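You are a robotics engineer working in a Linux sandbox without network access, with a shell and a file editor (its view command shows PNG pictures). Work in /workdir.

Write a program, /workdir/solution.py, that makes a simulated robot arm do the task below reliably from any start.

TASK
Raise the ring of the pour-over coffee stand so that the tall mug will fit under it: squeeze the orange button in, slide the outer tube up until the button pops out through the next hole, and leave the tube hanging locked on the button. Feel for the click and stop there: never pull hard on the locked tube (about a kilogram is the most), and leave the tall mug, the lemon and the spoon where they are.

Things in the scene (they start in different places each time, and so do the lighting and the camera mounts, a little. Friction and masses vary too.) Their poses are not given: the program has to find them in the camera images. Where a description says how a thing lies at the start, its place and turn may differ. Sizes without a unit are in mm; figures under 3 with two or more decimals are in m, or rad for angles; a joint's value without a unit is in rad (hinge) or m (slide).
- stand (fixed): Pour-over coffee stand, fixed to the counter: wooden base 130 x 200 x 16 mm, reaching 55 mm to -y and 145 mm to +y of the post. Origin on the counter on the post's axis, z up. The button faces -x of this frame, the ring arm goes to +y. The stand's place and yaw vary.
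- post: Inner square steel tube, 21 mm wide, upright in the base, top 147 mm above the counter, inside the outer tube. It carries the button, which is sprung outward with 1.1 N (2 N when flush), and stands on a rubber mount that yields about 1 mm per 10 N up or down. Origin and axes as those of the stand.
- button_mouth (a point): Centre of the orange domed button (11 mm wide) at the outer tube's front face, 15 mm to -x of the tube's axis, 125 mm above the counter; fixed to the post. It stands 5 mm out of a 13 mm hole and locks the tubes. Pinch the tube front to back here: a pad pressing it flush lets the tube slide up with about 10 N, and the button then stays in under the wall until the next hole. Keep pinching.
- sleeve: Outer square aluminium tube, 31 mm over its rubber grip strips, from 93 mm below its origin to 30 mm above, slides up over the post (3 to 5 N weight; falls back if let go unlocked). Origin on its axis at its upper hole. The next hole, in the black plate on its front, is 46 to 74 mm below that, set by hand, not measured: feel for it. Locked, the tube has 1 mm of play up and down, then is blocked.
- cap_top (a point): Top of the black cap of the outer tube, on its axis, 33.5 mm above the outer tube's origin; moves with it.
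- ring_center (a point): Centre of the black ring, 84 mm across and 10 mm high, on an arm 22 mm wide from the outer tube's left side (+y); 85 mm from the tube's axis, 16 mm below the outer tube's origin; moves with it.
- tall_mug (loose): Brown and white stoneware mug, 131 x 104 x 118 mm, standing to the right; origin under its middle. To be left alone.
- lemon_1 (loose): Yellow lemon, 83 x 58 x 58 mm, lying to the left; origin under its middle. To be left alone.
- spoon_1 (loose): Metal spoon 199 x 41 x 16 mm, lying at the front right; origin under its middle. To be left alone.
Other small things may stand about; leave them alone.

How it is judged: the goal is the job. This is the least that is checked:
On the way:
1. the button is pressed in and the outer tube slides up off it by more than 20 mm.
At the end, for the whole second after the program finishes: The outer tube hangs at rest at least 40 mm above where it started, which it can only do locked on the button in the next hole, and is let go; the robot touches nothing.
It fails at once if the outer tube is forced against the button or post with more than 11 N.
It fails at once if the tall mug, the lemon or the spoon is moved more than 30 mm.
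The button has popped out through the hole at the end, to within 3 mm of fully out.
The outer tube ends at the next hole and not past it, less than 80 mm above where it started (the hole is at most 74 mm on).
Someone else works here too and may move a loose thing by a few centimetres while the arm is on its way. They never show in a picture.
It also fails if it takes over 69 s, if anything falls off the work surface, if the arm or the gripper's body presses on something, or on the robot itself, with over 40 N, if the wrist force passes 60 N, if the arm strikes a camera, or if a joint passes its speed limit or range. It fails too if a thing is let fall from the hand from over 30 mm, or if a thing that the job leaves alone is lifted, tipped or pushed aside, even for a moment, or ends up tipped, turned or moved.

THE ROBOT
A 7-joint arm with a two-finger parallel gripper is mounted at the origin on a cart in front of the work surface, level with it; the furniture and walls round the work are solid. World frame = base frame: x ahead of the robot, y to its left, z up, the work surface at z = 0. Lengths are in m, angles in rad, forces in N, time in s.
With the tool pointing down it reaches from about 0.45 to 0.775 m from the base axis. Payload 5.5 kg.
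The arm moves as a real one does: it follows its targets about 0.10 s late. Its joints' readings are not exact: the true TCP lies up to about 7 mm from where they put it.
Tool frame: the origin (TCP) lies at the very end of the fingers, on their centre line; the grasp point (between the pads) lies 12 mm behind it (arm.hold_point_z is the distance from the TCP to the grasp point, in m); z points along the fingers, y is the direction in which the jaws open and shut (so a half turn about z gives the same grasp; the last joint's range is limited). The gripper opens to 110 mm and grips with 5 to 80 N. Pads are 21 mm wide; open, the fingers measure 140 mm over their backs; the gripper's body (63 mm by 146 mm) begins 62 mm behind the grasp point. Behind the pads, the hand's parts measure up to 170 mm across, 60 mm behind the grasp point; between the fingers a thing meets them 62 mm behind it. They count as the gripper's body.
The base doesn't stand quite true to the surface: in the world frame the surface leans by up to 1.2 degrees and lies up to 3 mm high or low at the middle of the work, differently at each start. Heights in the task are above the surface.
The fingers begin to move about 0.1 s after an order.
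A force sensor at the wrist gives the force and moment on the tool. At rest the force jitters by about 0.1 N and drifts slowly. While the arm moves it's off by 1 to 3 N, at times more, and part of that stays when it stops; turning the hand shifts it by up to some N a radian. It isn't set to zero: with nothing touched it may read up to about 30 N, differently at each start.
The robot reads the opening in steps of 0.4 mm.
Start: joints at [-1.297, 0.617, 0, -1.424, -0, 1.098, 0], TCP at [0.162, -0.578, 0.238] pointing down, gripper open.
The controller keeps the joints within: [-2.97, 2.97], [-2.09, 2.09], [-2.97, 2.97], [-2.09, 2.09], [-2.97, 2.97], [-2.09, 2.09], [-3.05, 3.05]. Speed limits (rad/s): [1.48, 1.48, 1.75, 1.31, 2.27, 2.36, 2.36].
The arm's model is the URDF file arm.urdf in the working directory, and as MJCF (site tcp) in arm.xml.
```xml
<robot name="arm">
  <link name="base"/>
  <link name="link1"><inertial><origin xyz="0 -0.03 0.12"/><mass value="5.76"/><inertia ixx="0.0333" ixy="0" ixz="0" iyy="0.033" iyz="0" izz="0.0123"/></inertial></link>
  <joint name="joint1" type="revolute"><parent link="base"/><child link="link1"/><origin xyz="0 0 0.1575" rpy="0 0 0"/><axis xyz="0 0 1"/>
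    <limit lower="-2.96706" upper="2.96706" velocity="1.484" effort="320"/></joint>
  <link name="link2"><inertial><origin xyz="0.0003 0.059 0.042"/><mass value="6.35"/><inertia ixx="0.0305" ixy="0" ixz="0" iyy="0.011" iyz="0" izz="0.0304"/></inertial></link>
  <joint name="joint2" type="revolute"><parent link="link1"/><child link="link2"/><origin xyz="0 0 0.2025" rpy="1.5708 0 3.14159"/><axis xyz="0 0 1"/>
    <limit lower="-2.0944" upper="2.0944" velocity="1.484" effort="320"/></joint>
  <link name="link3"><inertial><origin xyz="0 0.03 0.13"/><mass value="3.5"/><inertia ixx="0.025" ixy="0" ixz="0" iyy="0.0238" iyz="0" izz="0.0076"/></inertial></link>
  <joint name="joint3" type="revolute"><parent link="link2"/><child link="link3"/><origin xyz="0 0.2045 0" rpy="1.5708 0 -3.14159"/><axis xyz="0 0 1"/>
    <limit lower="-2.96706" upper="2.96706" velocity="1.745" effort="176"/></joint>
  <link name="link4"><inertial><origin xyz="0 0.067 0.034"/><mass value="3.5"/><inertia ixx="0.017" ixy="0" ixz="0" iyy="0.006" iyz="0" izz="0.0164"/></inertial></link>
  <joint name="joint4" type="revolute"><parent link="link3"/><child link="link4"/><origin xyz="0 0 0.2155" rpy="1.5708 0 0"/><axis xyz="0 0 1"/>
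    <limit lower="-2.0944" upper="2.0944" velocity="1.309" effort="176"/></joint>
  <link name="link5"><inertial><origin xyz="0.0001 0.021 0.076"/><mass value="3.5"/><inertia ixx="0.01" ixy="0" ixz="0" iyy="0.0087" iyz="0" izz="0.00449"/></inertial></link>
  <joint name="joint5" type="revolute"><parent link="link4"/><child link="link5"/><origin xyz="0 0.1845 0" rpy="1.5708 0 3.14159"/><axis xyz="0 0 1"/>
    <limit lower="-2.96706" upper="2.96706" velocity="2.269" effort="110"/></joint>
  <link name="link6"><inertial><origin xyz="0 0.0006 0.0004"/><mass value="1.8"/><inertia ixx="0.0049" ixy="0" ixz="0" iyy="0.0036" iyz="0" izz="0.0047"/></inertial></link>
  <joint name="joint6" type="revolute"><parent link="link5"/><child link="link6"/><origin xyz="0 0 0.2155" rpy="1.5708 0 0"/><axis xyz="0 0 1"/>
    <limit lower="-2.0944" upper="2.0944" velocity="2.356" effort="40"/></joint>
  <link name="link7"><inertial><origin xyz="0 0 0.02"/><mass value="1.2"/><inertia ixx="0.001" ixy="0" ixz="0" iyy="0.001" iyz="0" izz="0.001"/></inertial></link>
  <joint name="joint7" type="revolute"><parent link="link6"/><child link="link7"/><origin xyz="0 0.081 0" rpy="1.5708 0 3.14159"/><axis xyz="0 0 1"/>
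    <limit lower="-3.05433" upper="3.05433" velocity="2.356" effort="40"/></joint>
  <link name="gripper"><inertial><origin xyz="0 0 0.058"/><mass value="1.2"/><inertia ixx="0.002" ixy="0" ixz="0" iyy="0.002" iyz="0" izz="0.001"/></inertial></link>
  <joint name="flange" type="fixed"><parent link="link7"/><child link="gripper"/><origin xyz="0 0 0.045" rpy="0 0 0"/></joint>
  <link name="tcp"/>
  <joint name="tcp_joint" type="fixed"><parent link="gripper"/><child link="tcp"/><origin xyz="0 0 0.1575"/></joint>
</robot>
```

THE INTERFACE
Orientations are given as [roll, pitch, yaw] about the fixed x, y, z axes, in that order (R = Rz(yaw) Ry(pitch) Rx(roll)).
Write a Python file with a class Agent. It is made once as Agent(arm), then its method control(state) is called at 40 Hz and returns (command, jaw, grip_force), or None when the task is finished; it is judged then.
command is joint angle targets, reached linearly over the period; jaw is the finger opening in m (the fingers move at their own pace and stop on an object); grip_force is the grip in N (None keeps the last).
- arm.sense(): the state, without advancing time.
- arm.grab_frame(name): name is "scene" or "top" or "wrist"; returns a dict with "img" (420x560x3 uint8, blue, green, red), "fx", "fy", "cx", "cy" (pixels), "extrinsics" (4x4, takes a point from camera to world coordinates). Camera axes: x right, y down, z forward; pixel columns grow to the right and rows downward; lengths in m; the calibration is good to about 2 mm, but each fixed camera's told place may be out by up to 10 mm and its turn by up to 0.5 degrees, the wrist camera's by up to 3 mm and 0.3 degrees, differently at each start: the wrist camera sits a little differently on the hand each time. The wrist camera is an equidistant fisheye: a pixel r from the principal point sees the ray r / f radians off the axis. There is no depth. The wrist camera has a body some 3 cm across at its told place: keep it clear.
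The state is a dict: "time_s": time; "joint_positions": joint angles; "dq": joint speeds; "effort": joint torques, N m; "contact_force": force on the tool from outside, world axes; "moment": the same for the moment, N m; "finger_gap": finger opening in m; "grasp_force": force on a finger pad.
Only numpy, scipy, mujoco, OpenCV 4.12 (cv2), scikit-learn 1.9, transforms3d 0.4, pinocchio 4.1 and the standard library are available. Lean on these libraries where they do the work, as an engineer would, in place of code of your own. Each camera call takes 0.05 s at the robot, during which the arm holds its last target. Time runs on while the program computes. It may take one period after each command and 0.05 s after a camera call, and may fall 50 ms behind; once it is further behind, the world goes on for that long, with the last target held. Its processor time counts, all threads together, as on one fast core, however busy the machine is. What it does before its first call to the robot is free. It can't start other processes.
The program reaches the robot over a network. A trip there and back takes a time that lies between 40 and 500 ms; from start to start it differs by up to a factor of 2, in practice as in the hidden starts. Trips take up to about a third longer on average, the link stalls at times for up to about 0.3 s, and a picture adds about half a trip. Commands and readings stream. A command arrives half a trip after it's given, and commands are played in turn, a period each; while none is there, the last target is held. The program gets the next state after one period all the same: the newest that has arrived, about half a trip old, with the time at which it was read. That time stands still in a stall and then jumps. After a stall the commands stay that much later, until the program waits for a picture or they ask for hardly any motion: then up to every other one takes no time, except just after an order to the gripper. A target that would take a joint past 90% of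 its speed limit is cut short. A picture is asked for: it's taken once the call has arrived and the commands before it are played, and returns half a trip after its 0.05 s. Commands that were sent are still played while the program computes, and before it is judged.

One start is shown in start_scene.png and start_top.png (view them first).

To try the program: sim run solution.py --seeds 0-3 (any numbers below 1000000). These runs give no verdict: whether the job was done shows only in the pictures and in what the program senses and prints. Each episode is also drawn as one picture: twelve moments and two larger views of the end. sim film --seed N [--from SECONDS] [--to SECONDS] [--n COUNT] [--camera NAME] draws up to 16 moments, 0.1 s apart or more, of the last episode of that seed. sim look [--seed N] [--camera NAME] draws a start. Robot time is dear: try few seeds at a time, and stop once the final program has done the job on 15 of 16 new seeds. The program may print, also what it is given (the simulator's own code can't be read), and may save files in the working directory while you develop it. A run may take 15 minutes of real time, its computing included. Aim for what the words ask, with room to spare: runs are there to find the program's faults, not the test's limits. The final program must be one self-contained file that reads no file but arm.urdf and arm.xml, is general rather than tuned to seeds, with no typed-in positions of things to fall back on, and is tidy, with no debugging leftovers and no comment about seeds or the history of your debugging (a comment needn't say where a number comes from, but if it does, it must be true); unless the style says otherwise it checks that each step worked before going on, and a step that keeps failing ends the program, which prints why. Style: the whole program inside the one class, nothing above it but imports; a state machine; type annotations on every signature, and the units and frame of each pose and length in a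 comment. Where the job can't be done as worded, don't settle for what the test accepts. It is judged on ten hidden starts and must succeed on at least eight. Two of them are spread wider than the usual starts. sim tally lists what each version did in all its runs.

View /workdir/start_scene.png

View /workdir/start_top.png

```bash
cd /workdir; ls -la; cat arm.xml; sim --help; sim run --help; sim look --help; sim film --help; nproc
```

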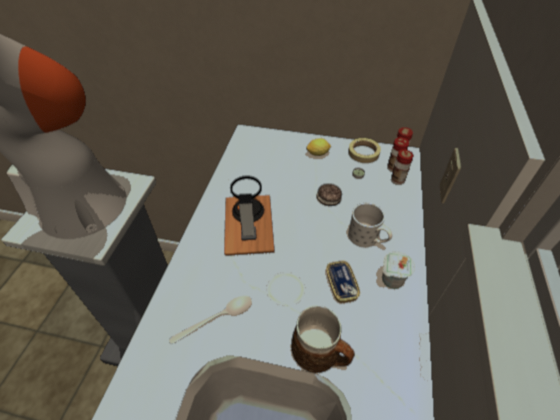

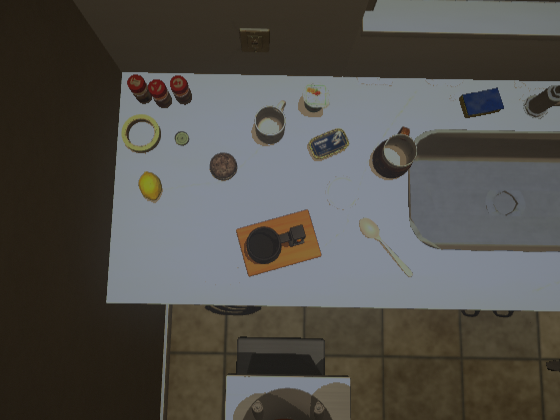

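```text
total 476
drwxr-xr-x  3 agent agent   4096 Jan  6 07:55 .
drwxr-xr-x 23 root  root    4096 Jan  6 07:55 ..
-rw-r--r--  1 agent agent   3287 Jan  1  1970 arm.urdf
-rw-r--r--  1 agent agent   2241 Jan  1  1970 arm.xml
drwxr-xr-x  2 agent agent   4096 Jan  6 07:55 pics
-rw-r--r--  1 agent agent 238288 Jan  1  1970 start_scene.png
-rw-r--r--  1 agent agent 221494 Jan  1  1970 start_top.png
<mujoco model="arm">
  <compiler angle="radian" eulerseq="XYZ"/>
  <worldbody>
    <body name="link1" pos="0 0 0.1575" euler="0 0 0">
      <joint name="joint1" axis="0 0 1" range="-2.96706 2.96706" armature="6.61"/>
      <inertial pos="0 -0.03 0.12" mass="5.76" fullinertia="0.0333 0.033 0.0123 0 0 0"/>
      <body name="link2" pos="0 0 0.2025" euler="1.5708 0 3.14159">
        <joint name="joint2" axis="0 0 1" range="-2.0944 2.0944" armature="6.61"/>
        <inertial pos="0.0003 0.059 0.042" mass="6.35" fullinertia="0.0305 0.011 0.0304 0 0 0"/>
        <body name="link3" pos="0 0.2045 0" euler="1.5708 0 -3.14159">
          <joint name="joint3" axis="0 0 1" range="-2.96706 2.96706" armature="3.13"/>
          <inertial pos="0 0.03 0.13" mass="3.5" fullinertia="0.025 0.0238 0.0076 0 0 0"/>
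          <body name="link4" pos="0 0 0.2155" euler="1.5708 0 0">
            <joint name="joint4" axis="0 0 1" range="-2.0944 2.0944" armature="3.13"/>
            <inertial pos="0 0.067 0.034" mass="3.5" fullinertia="0.017 0.006 0.0164 0 0 0"/>
            <body name="link5" pos="0 0.1845 0" euler="1.5708 0 3.14159">
              <joint name="joint5" axis="0 0 1" range="-2.96706 2.96706" armature="1.76"/>
              <inertial pos="0.0001 0.021 0.076" mass="3.5" fullinertia="0.01 0.0087 0.00449 0 0 0"/>
              <body name="link6" pos="0 0 0.2155" euler="1.5708 0 0">
                <joint name="joint6" axis="0 0 1" range="-2.0944 2.0944" armature="0.514"/>
                <inertial pos="0 0.0006 0.0004" mass="1.8" fullinertia="0.0049 0.0036 0.0047 0 0 0"/>
                <body name="link7" pos="0 0.081 0" euler="1.5708 0 3.14159">
                  <joint name="joint7" axis="0 0 1" range="-3.05433 3.05433" armature="0.504"/>
                  <inertial pos="0 0 0.02" mass="1.2" fullinertia="0.001 0.001 0.001 0 0 0"/>
                  <body name="gripper" pos="0 0 0.045" euler="0 0 0">
                    <inertial pos="0 0 0.058" mass="1.2" diaginertia="0.002 0.002 0.001"/>
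                    <site name="tcp" pos="0 0 0.1575"/>
                  </body>
                </body>
              </body>
            </body>
          </body>
        </body>
      </body>
    </body>
  </worldbody>
</mujoco>usage: sim [-h] {run,look,film,tally} ...

positional arguments:
  {run,look,film,tally}

options:
  -h, --help            show this help message and exit
usage: sim run [-h] [--seeds SEEDS] [--film] program

positional arguments:
  program

options:
  -h, --help     show this help message and exit
  --seeds SEEDS
  --film
usage: sim look [-h] [--seed SEED] [--camera CAMERA]

options:
  -h, --help       show this help message and exit
  --seed SEED
  --camera CAMERA
usage: sim film [-h] [--seed SEED] [--from START] [--to STOP] [--n N]
                [--camera CAMERA]

options:
  -h, --help       show this help message and exit
  --seed SEED
  --from START
  --to STOP
  --n N
  --camera CAMERA
4
```

```bash
cd /workdir; for s in 0 1 2 3 4 5; do for c in top scene; do sim look --seed $s --camera $c; done; done; sim look --seed 0 --camera wrist; ls pics
```

```text
picture: /workdir/pics/look_1.png
picture: /workdir/pics/look_2.png
picture: /workdir/pics/look_3.png
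picture: /workdir/pics/look_4.png
picture: /workdir/pics/look_5.png
picture: /workdir/pics/look_6.png
picture: /workdir/pics/look_7.png
picture: /workdir/pics/look_8.png
picture: /workdir/pics/look_9.png
picture: /workdir/pics/look_10.png
picture: /workdir/pics/look_11.png
picture: /workdir/pics/look_12.png
picture: /workdir/pics/look_13.png
look_1.png
look_10.png
look_11.png
look_12.png
look_13.png
look_2.png
look_3.png
look_4.png
look_5.png
look_6.png
look_7.png
look_8.png
look_9.png
```

```bash
cd /workdir; python -c "
import cv2,numpy as np
im=[cv2.imread(f'pics/look_{i}.png') for i in range(1,14)]
print([i.shape for i in im])
cv2.imwrite('m1.png',np.vstack([np.hstack(im[0:12:2][:3]),np.hstack(im[0:12:2][3:])]))
cv2.imwrite('m2.png',np.vstack([np.hstack(im[1:12:2][:3]),np.hstack(im[1:12:2][3:])]))
"
```

View /workdir/m1.png

View /workdir/m2.png

View /workdir/pics/look_13.png

```text
[(420, 560, 3), (420, 560, 3), (420, 560, 3), (420, 560, 3), (420, 560, 3), (420, 560, 3), (420, 560, 3), (420, 560, 3), (420, 560, 3), (420, 560, 3), (420, 560, 3), (420, 560, 3), (420, 560, 3)]
```

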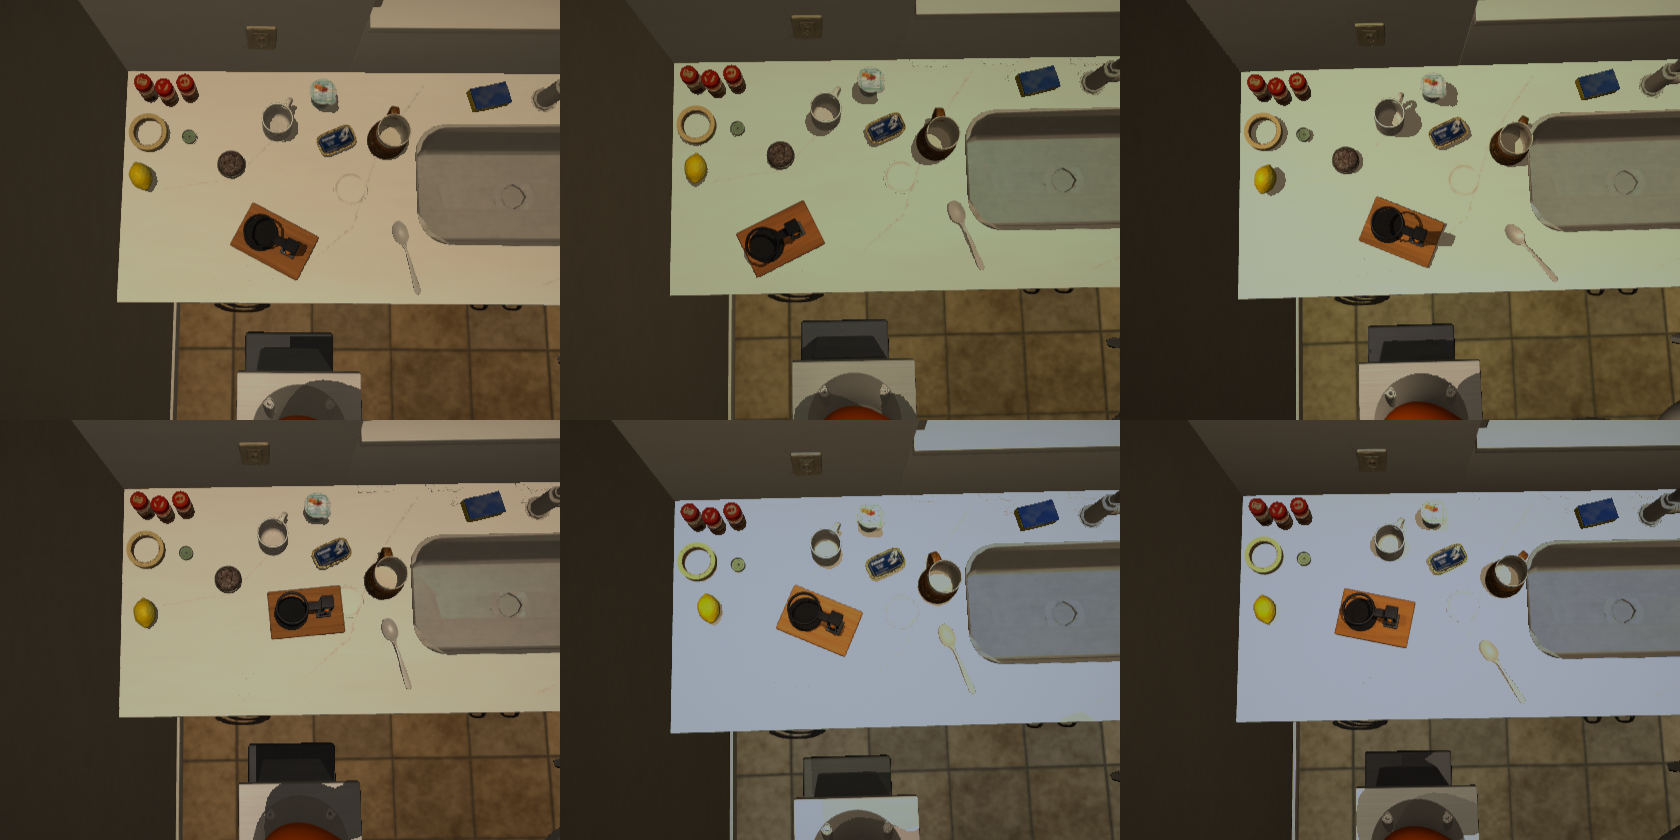

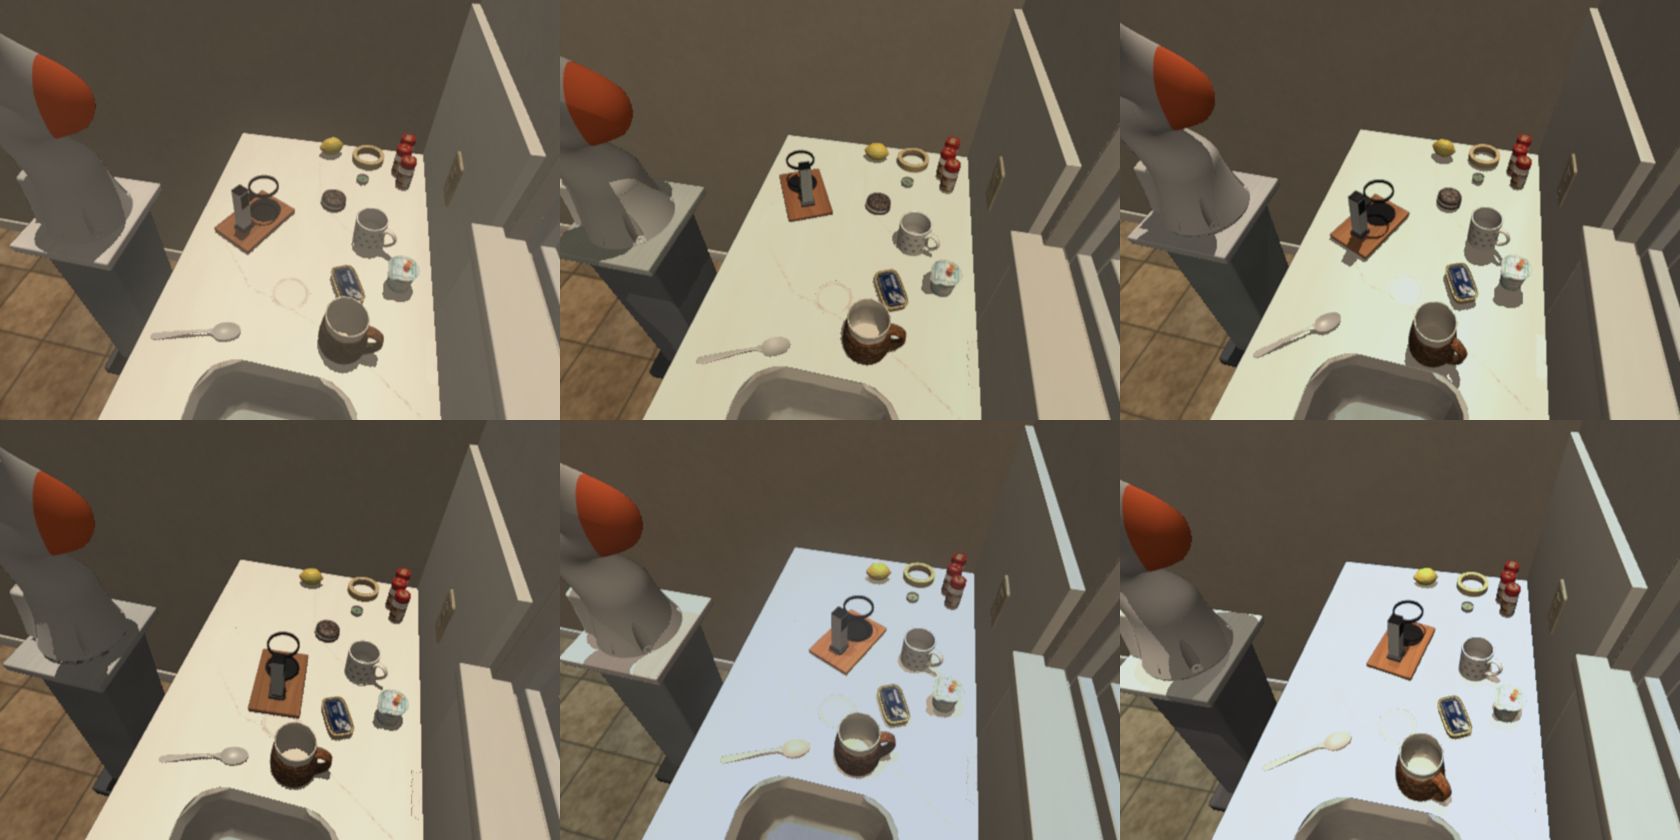

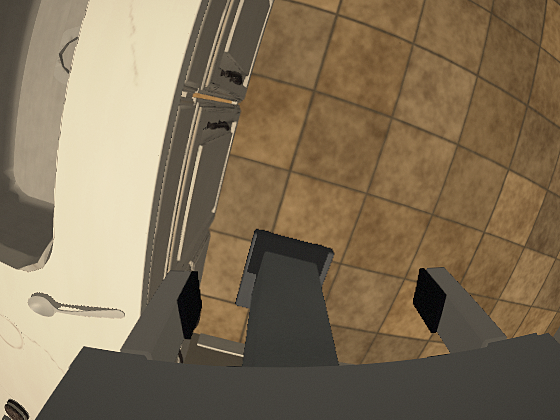

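```bash
cd /workdir; mkdir -p d; cat > p0.py <<'E'
import numpy as np, pickle, mujoco, time
np.set_printoptions(precision=4,suppress=True)
class Agent:
    def __init__(s,arm):
        s.arm=arm; s.n=0
        print([a for a in dir(arm) if not a.startswith('_')], arm.hold_point_z)
    def control(s,st):
        s.n+=1
        if s.n==1:
            print(st); s.q=np.array(st['joint_positions'])
            m=mujoco.MjModel.from_xml_path('arm.xml'); d=mujoco.MjData(m); d.qpos[:]=s.q; mujoco.mj_kinematics(m,d)
            T=np.eye(4); T[:3,:3]=d.site_xmat[0].reshape(3,3); T[:3,3]=d.site_xpos[0]; print(T)
            F={}
            for c in('top','scene','wrist'):
                f=s.arm.grab_frame(c); F[c]=f
                print(c,{k:v for k,v in f.items() if k!='img'}, s.arm.sense()['time_s'])
            print(np.linalg.inv(T)@f['extrinsics'])
            pickle.dump(F,open('d/f0.pkl','wb'))
        print(st['time_s'],st['contact_force'],st['moment'],st['finger_gap'])
        if s.n>25: return None
        return s.q,0.11,20
E
sim run p0.py --seeds 0
```

```text
seed 0: ran (3.03 s)
  peaks (forces smoothed over 0.04 s; joint_speed as a share of its limit): {'wrist_N': 0.03, 'joint_speed': 0.0}
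  printed:
    ['PlanningError', 'grab_frame', 'hold_point_z', 'sense'] 0.0125
    {'time_s': 0.0, 'joint_positions': array([-1.297 ,  0.6173,  0.    , -1.4244, -0.    ,  1.0983,  0.    ]), 'dq': array([-0.0013, -0.0006, -0.0009, -0.    ,  0.0007,  0.0022,  0.0002]), 'effort': array([ -0.1671, -59.9103,  -0.5037,  24.7542,  -0.6521,   0.0047,
             0.0273]), 'contact_force': array([  8.6285,  16.8922, -28.3141]), 'moment': array([ 0.5615, -0.5746, -0.1749]), 'grasp_force': 0.0, 'finger_gap': 0.11067}
    [[-0.2704  0.9628  0.0004  0.1622]
     [ 0.9628  0.2704 -0.0015 -0.5777]
     [-0.0016  0.     -1.      0.2375]
     [ 0.      0.      0.      1.    ]]
    top {'fx': 530.4342580661821, 'fy': 530.4342580661821, 'cx': 273.53863886399716, 'cy': 199.75792128728287, 'extrinsics': array([[-0.0002, -0.9895,  0.1447,  0.3964],
           [-1.    ,  0.0016,  0.0092,  0.0542],
           [-0.0093, -0.1447, -0.9894,  1.4206],
           [ 0.    ,  0.    ,  0.    ,  1.    ]])} 0.2333
    scene {'fx': 374.0823467642265, 'fy': 374.0823467642265, 'cx': 276.55910711373843, 'cy': 203.79614634933563, 'extrinsics': array([[ 0.9751,  0.1401, -0.172 ,  0.72  ],
           [ 0.2209, -0.6844,  0.6948, -0.6254],
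           [-0.0204, -0.7155, -0.6983,  0.7914],
           [ 0.    ,  0.    ,  0.    ,  1.    ]])} 0.5833
    wrist {'fx': 325.19226210127806, 'fy': 325.19226210127806, 'cx': 281.4214003474863, 'cy': 217.06838039966178, 'extrinsics': array([[-0.9627, -0.2565, -0.0855,  0.197 ],
           [-0.2704,  0.9143,  0.3017, -0.6515],
           [ 0.0008,  0.3136, -0.9496,  0.3748],
           [ 0.    ,  0.    ,  0.    ,  1.    ]])} 0.8833
    [[-0.      0.9491  0.3151 -0.0806]
     [-1.      0.0002 -0.0008  0.0135]
     [-0.0008 -0.3151  0.9491 -0.1372]
     [ 0.      0.      0.      1.    ]]
    0.0 [  8.6285  16.8922 -28.3141] [ 0.5615 -0.5746 -0.1749] 0.11067
    0.9083 [  8.7382  16.8421 -28.2689] [ 0.5752 -0.5678 -0.1651] 0.11067
    0.9333 [  8.5923  16.9729 -28.5215] [ 0.5477 -0.5645 -0.1641] 0.11067
    1.0 [  8.6616  16.8847 -28.3849] [ 0.5476 -0.5658 -0.1845] 0.11067
    1.0167 [  8.5003  16.7414 -28.4283] [ 0.568  -0.5809 -0.1623] 0.11067
    1.0417 [  8.557   16.8357 -28.1281] [ 0.5706 -0.584  -0.1707] 0.11067
    1.0667 [  8.6097  16.9482 -28.2269] [ 0.5614 -0.5775 -0.1481] 0.11067
    1.1 [  8.5972  16.9059 -28.3197] [ 0.5755 -0.5621 -0.1785] 0.11067
    1.125 [  8.5292  16.8347 -28.3087] [ 0.5671 -0.5736 -0.1553] 0.11067
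    1.15 [  8.6612  16.9017 -28.3711] [ 0.564  -0.581  -0.1635] 0.11067
    1.1667 [  8.6096  17.01   -28.4726] [ 0.5672 -0.5715 -0.1767] 0.11067
    1.1833 [  8.6999  16.7496 -28.3674] [ 0.5659 -0.5569 -0.1757] 0.11067
    1.2083 [  8.5751  16.8224 -28.3597] [ 0.5676 -0.5809 -0.1608] 0.11067
    1.2333 [  8.5371  16.7568 -28.4889] [ 0.5752 -0.5976 -0.1842] 0.110313
    1.2417 [  8.5689  16.9443 -28.3019] [ 0.5461 -0.5763 -0.1737] 0.110313
    1.2667 [  8.7717  16.9943 -28.5437] [ 0.5708 -0.5748 -0.1683] 0.110313
    1.2917 [  8.6906  16.7493 -28.3979] [ 0.5571 -0.58   -0.1636] 0.109956
    1.3417 [  8.8126  16.8343 -28.4713] [ 0.5569 -0.5707 -0.1732] 0.109956
    1.3667 [  8.4669  17.1504 -28.2059] [ 0.5686 -0.5765 -0.1683] 0.109956
    1.3833 [  8.5428  16.8099 -28.2934] [ 0.552  -0.5615 -0.1696] 0.109956
    1.3917 [  8.3728  16.7989 -28.2966] [ 0.5671 -0.558  -0.1809] 0.109956
    1.4167 [  8.6452  16.9688 -28.2537] [ 0.5674 -0.5914 -0.1537] 0.109956
    1.4417 [  8.4884  16.8649 -28.4907] [ 0.5561 -0.5647 -0.1578] 0.109956
    1.5 [  8.5064  16.8703 -28.3571] [ 0.5472 -0.5765 -0.1777] 0.109956
    1.525 [  8.479   16.828  -28.2396] [ 0.5714 -0.5716 -0.1699] 0.109956
    1.5333 [  8.6159  16.9114 -28.2748] [ 0.5678 -0.5793 -0.1835] 0.109956
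seed 0 drawn, picture: /workdir/pics/film_1_0.png
1 run
```

```bash
cd /workdir; cat > top.py <<'E'
import cv2,numpy as np,pickle
im=[cv2.imread(f'pics/look_{i}.png') for i in range(1,13,2)]+[cv2.imread('start_top.png')]
out=[]
for i in im:
    h=cv2.cvtColor(i,cv2.COLOR_BGR2HSV)
    m=((h[...,0]>=5)&(h[...,0]<=20)&(h[...,1]>150)&(h[...,2]>50)).astype(np.uint8)*255
    out.append(np.hstack([i[120:300,150:400],cv2.cvtColor(m,8)[120:300,150:400]]))
    print(np.percentile(h[150:290,170:350][m[150:290,170:350]>0],[5,50,95],axis=0).tolist())
out.append(out[0]*0)
cv2.imwrite('m1.png',cv2.resize(np.hstack([np.vstack(out[:4]),np.vstack(out[4:])]),None,fx=1.7,fy=1.7))
E
python top.py
cat > p1.py <<'E'
import numpy as np, pickle, mujoco, cv2, time
from scipy.spatial.transform import Rotation as Rot
np.set_printoptions(precision=4,suppress=True)
class Agent:
    def __init__(s,arm):
        s.arm=arm; s.m=mujoco.MjModel.from_xml_path('arm.xml'); s.d=mujoco.MjData(s.m); s.g=s.run(); s.jaw=0.11; s.log=[]
    def fk(s,q):
        s.d.qpos[:]=q; mujoco.mj_kinematics(s.m,s.d); mujoco.mj_comPos(s.m,s.d)
        return s.d.site_xpos[0].copy(), s.d.site_xmat[0].reshape(3,3).copy()
    def ik(s,p,R,q):
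        q=q.copy(); J=np.zeros((6,7))
        for _ in range(100):
            pp,RR=s.fk(q); e=np.r_[p-pp,Rot.from_matrix(R@RR.T).as_rotvec()]
            if np.linalg.norm(e)<1e-6: break
            mujoco.mj_jacSite(s.m,s.d,J[:3],J[3:],0); J[:,2]=0
            dq=J.T@np.linalg.solve(J@J.T+1e-5*np.eye(6),e); q+=dq*min(1,0.3/np.abs(dq).max())
        return q
    def go(s,p,R,T):
        q0=s.q; q1=s.ik(p,R,q0); n=int(T*40)
        for i in range(1,n+1):
            u=i/n; s.q=q0+(q1-q0)*(10*u**3-15*u**4+6*u**5); yield
        for i in range(16): yield
    def run(s):
        s.q=np.array(s.st['joint_positions'])
        f=s.arm.grab_frame('top'); F=[f]
        h=cv2.cvtColor(f['img'],cv2.COLOR_BGR2HSV)
        m=((h[...,0]>=5)&(h[...,0]<=20)&(h[...,1]>150)&(h[...,2]>50)).astype(np.uint8)
        v,u=np.nonzero(m); E=f['extrinsics']
        r=np.c_[(u-f['cx'])/f['fx'],(v-f['cy'])/f['fy'],np.ones(len(u))]@E[:3,:3].T
        P=E[:3,3]+r*((0.016-E[2,3])/r[:,2])[:,None]
        n,lab=cv2.connectedComponents(cv2.dilate(m,np.ones((3,3)))); l=lab[v,u]; ok=P[:,0]>0.4
        k=np.bincount(l[ok]).argmax(); (cx,cy),(w,hh),a=cv2.minAreaRect(P[l==k,:2].astype(np.float32)*1000)
        a=np.radians(a if w<hh else a+90); a=(a+np.pi/2)%np.pi-np.pi/2
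        S=Rot.from_euler('z',a).as_matrix(); o=np.array([cx,cy,0])/1000-S[:,1]*0.045
        print(o,a,w,hh)
        R=np.c_[S[:,1],S[:,0],[0,0,-1]]
        poses=[([0,0,.26],R,3),([0,0,.19],R,1),([-0.07,0,.19],R,1),([-0.06,0.05,.19],R@Rot.from_euler('z',0.8).as_matrix(),1.5),([-0.03,0.0,.19],R@Rot.from_euler('z',1.2).as_matrix(),1.5),([0,0,.19],R,1.5),([0,0,.15],R,1),([0,0,.125],R,1)]
        for p,RR,T in poses:
            yield from s.go(o+S@p,RR,T)
            f=s.arm.grab_frame('wrist'); f['st']=s.arm.sense(); f['q']=s.q; F.append(f)
            print(s.fk(f['st']['joint_positions'])[0]-s.fk(s.q)[0],f['st']['contact_force'],f['st']['moment'],s.q)
        yield from s.go(o+S@[0,0,.19],R,1)
        s.jaw=0.045
        for i in range(40): yield
        f=s.arm.grab_frame('wrist'); f['st']=s.arm.sense(); f['q']=s.q; F.append(f)
        pickle.dump((F,o,a,s.log),open('d/p1.pkl','wb'))
    def control(s,st):
        s.st=st
        try: next(s.g)
        except StopIteration: return None
        s.log.append((st,s.q,s.jaw))
        return s.q,s.jaw,20
E
sim run p1.py --seeds 0
python -c "
import pickle,cv2,numpy as np
F,o,a,l=pickle.load(open('d/p1.pkl','rb'))
im=[f['img'] for f in F[1:]]
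cv2.imwrite('m2.png',np.vstack([np.hstack(im[i:i+3]) for i in (0,3,6)]))"
```

View /workdir/m1.png

View /workdir/m2.png

```text
[[13.0, 183.0, 56.7], [13.0, 194.0, 124.0], [13.0, 197.0, 131.0]]
[[12.0, 191.0, 63.0], [13.0, 201.0, 120.0], [13.0, 204.0, 132.0]]
[[13.0, 187.0, 64.0], [14.0, 198.0, 133.0], [14.0, 203.0, 151.0]]
[[13.0, 177.0, 82.0], [13.0, 191.0, 121.0], [14.0, 194.0, 128.0]]
[[13.0, 173.0, 96.0], [15.0, 186.0, 159.0], [17.0, 194.0, 160.0]]
[[13.0, 182.55, 86.0], [14.0, 198.0, 154.0], [14.449999999999818, 202.0, 160.0]]
[[13.0, 158.0, 121.0], [15.0, 165.0, 133.0], [18.0, 170.0, 133.0]]
seed 0: ran (21.8 s)
  peaks (forces smoothed over 0.04 s; joint_speed as a share of its limit): {'wrist_N': 3.39, 'joint_speed': 0.64}
  printed:
    [0.4709 0.0264 0.    ] -0.488768956176834 198.84939575195312 127.79460144042969
    [-0.  0. -0.] [  8.9156  16.6087 -28.5094] [ 0.3955 -0.5256 -0.1939] [ 0.056   0.3248  0.     -1.8121 -0.      1.0047  2.1155]
    [-0. -0. -0.] [  8.8479  16.7952 -28.2866] [ 0.3985 -0.5405 -0.1698] [ 0.056   0.4297  0.     -1.8764 -0.      0.8355  2.1155]
    [-0.  0.  0.] [  8.9427  16.674  -28.5754] [ 0.3922 -0.5381 -0.1838] [ 0.1438  0.3214  0.     -2.0424 -0.      0.7778  2.2034]
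    [0. 0. 0.] [  9.073   15.8366 -28.3367] [ 0.3062 -0.3277 -0.0914] [ 0.22    0.3939  0.     -1.9327 -0.      0.815   3.0796]
    [0. 0. 0.] [  9.2999  16.1545 -28.3161] [ 0.3057 -0.3152 -0.0744] [ 0.0908  0.3827  0.     -1.95   -0.      0.8089  3.3504]
    [0. 0. 0.] [  9.1307  16.7957 -28.4002] [ 0.4007 -0.516  -0.1774] [ 0.056   0.4297  0.     -1.8764 -0.      0.8355  2.1155]
    [-0. -0. -0.] [  8.923   16.4865 -28.318 ] [ 0.3916 -0.5417 -0.1731] [ 0.056   0.5004  0.     -1.8998 -0.      0.7414  2.1155]
    [-0.  0.  0.] [  9.0307  16.5222 -28.3275] [ 0.4044 -0.5195 -0.1863] [ 0.056   0.548   0.     -1.9094 -0.      0.6841  2.1155]
seed 0 drawn, picture: /workdir/pics/film_2_0.png
1 run
```

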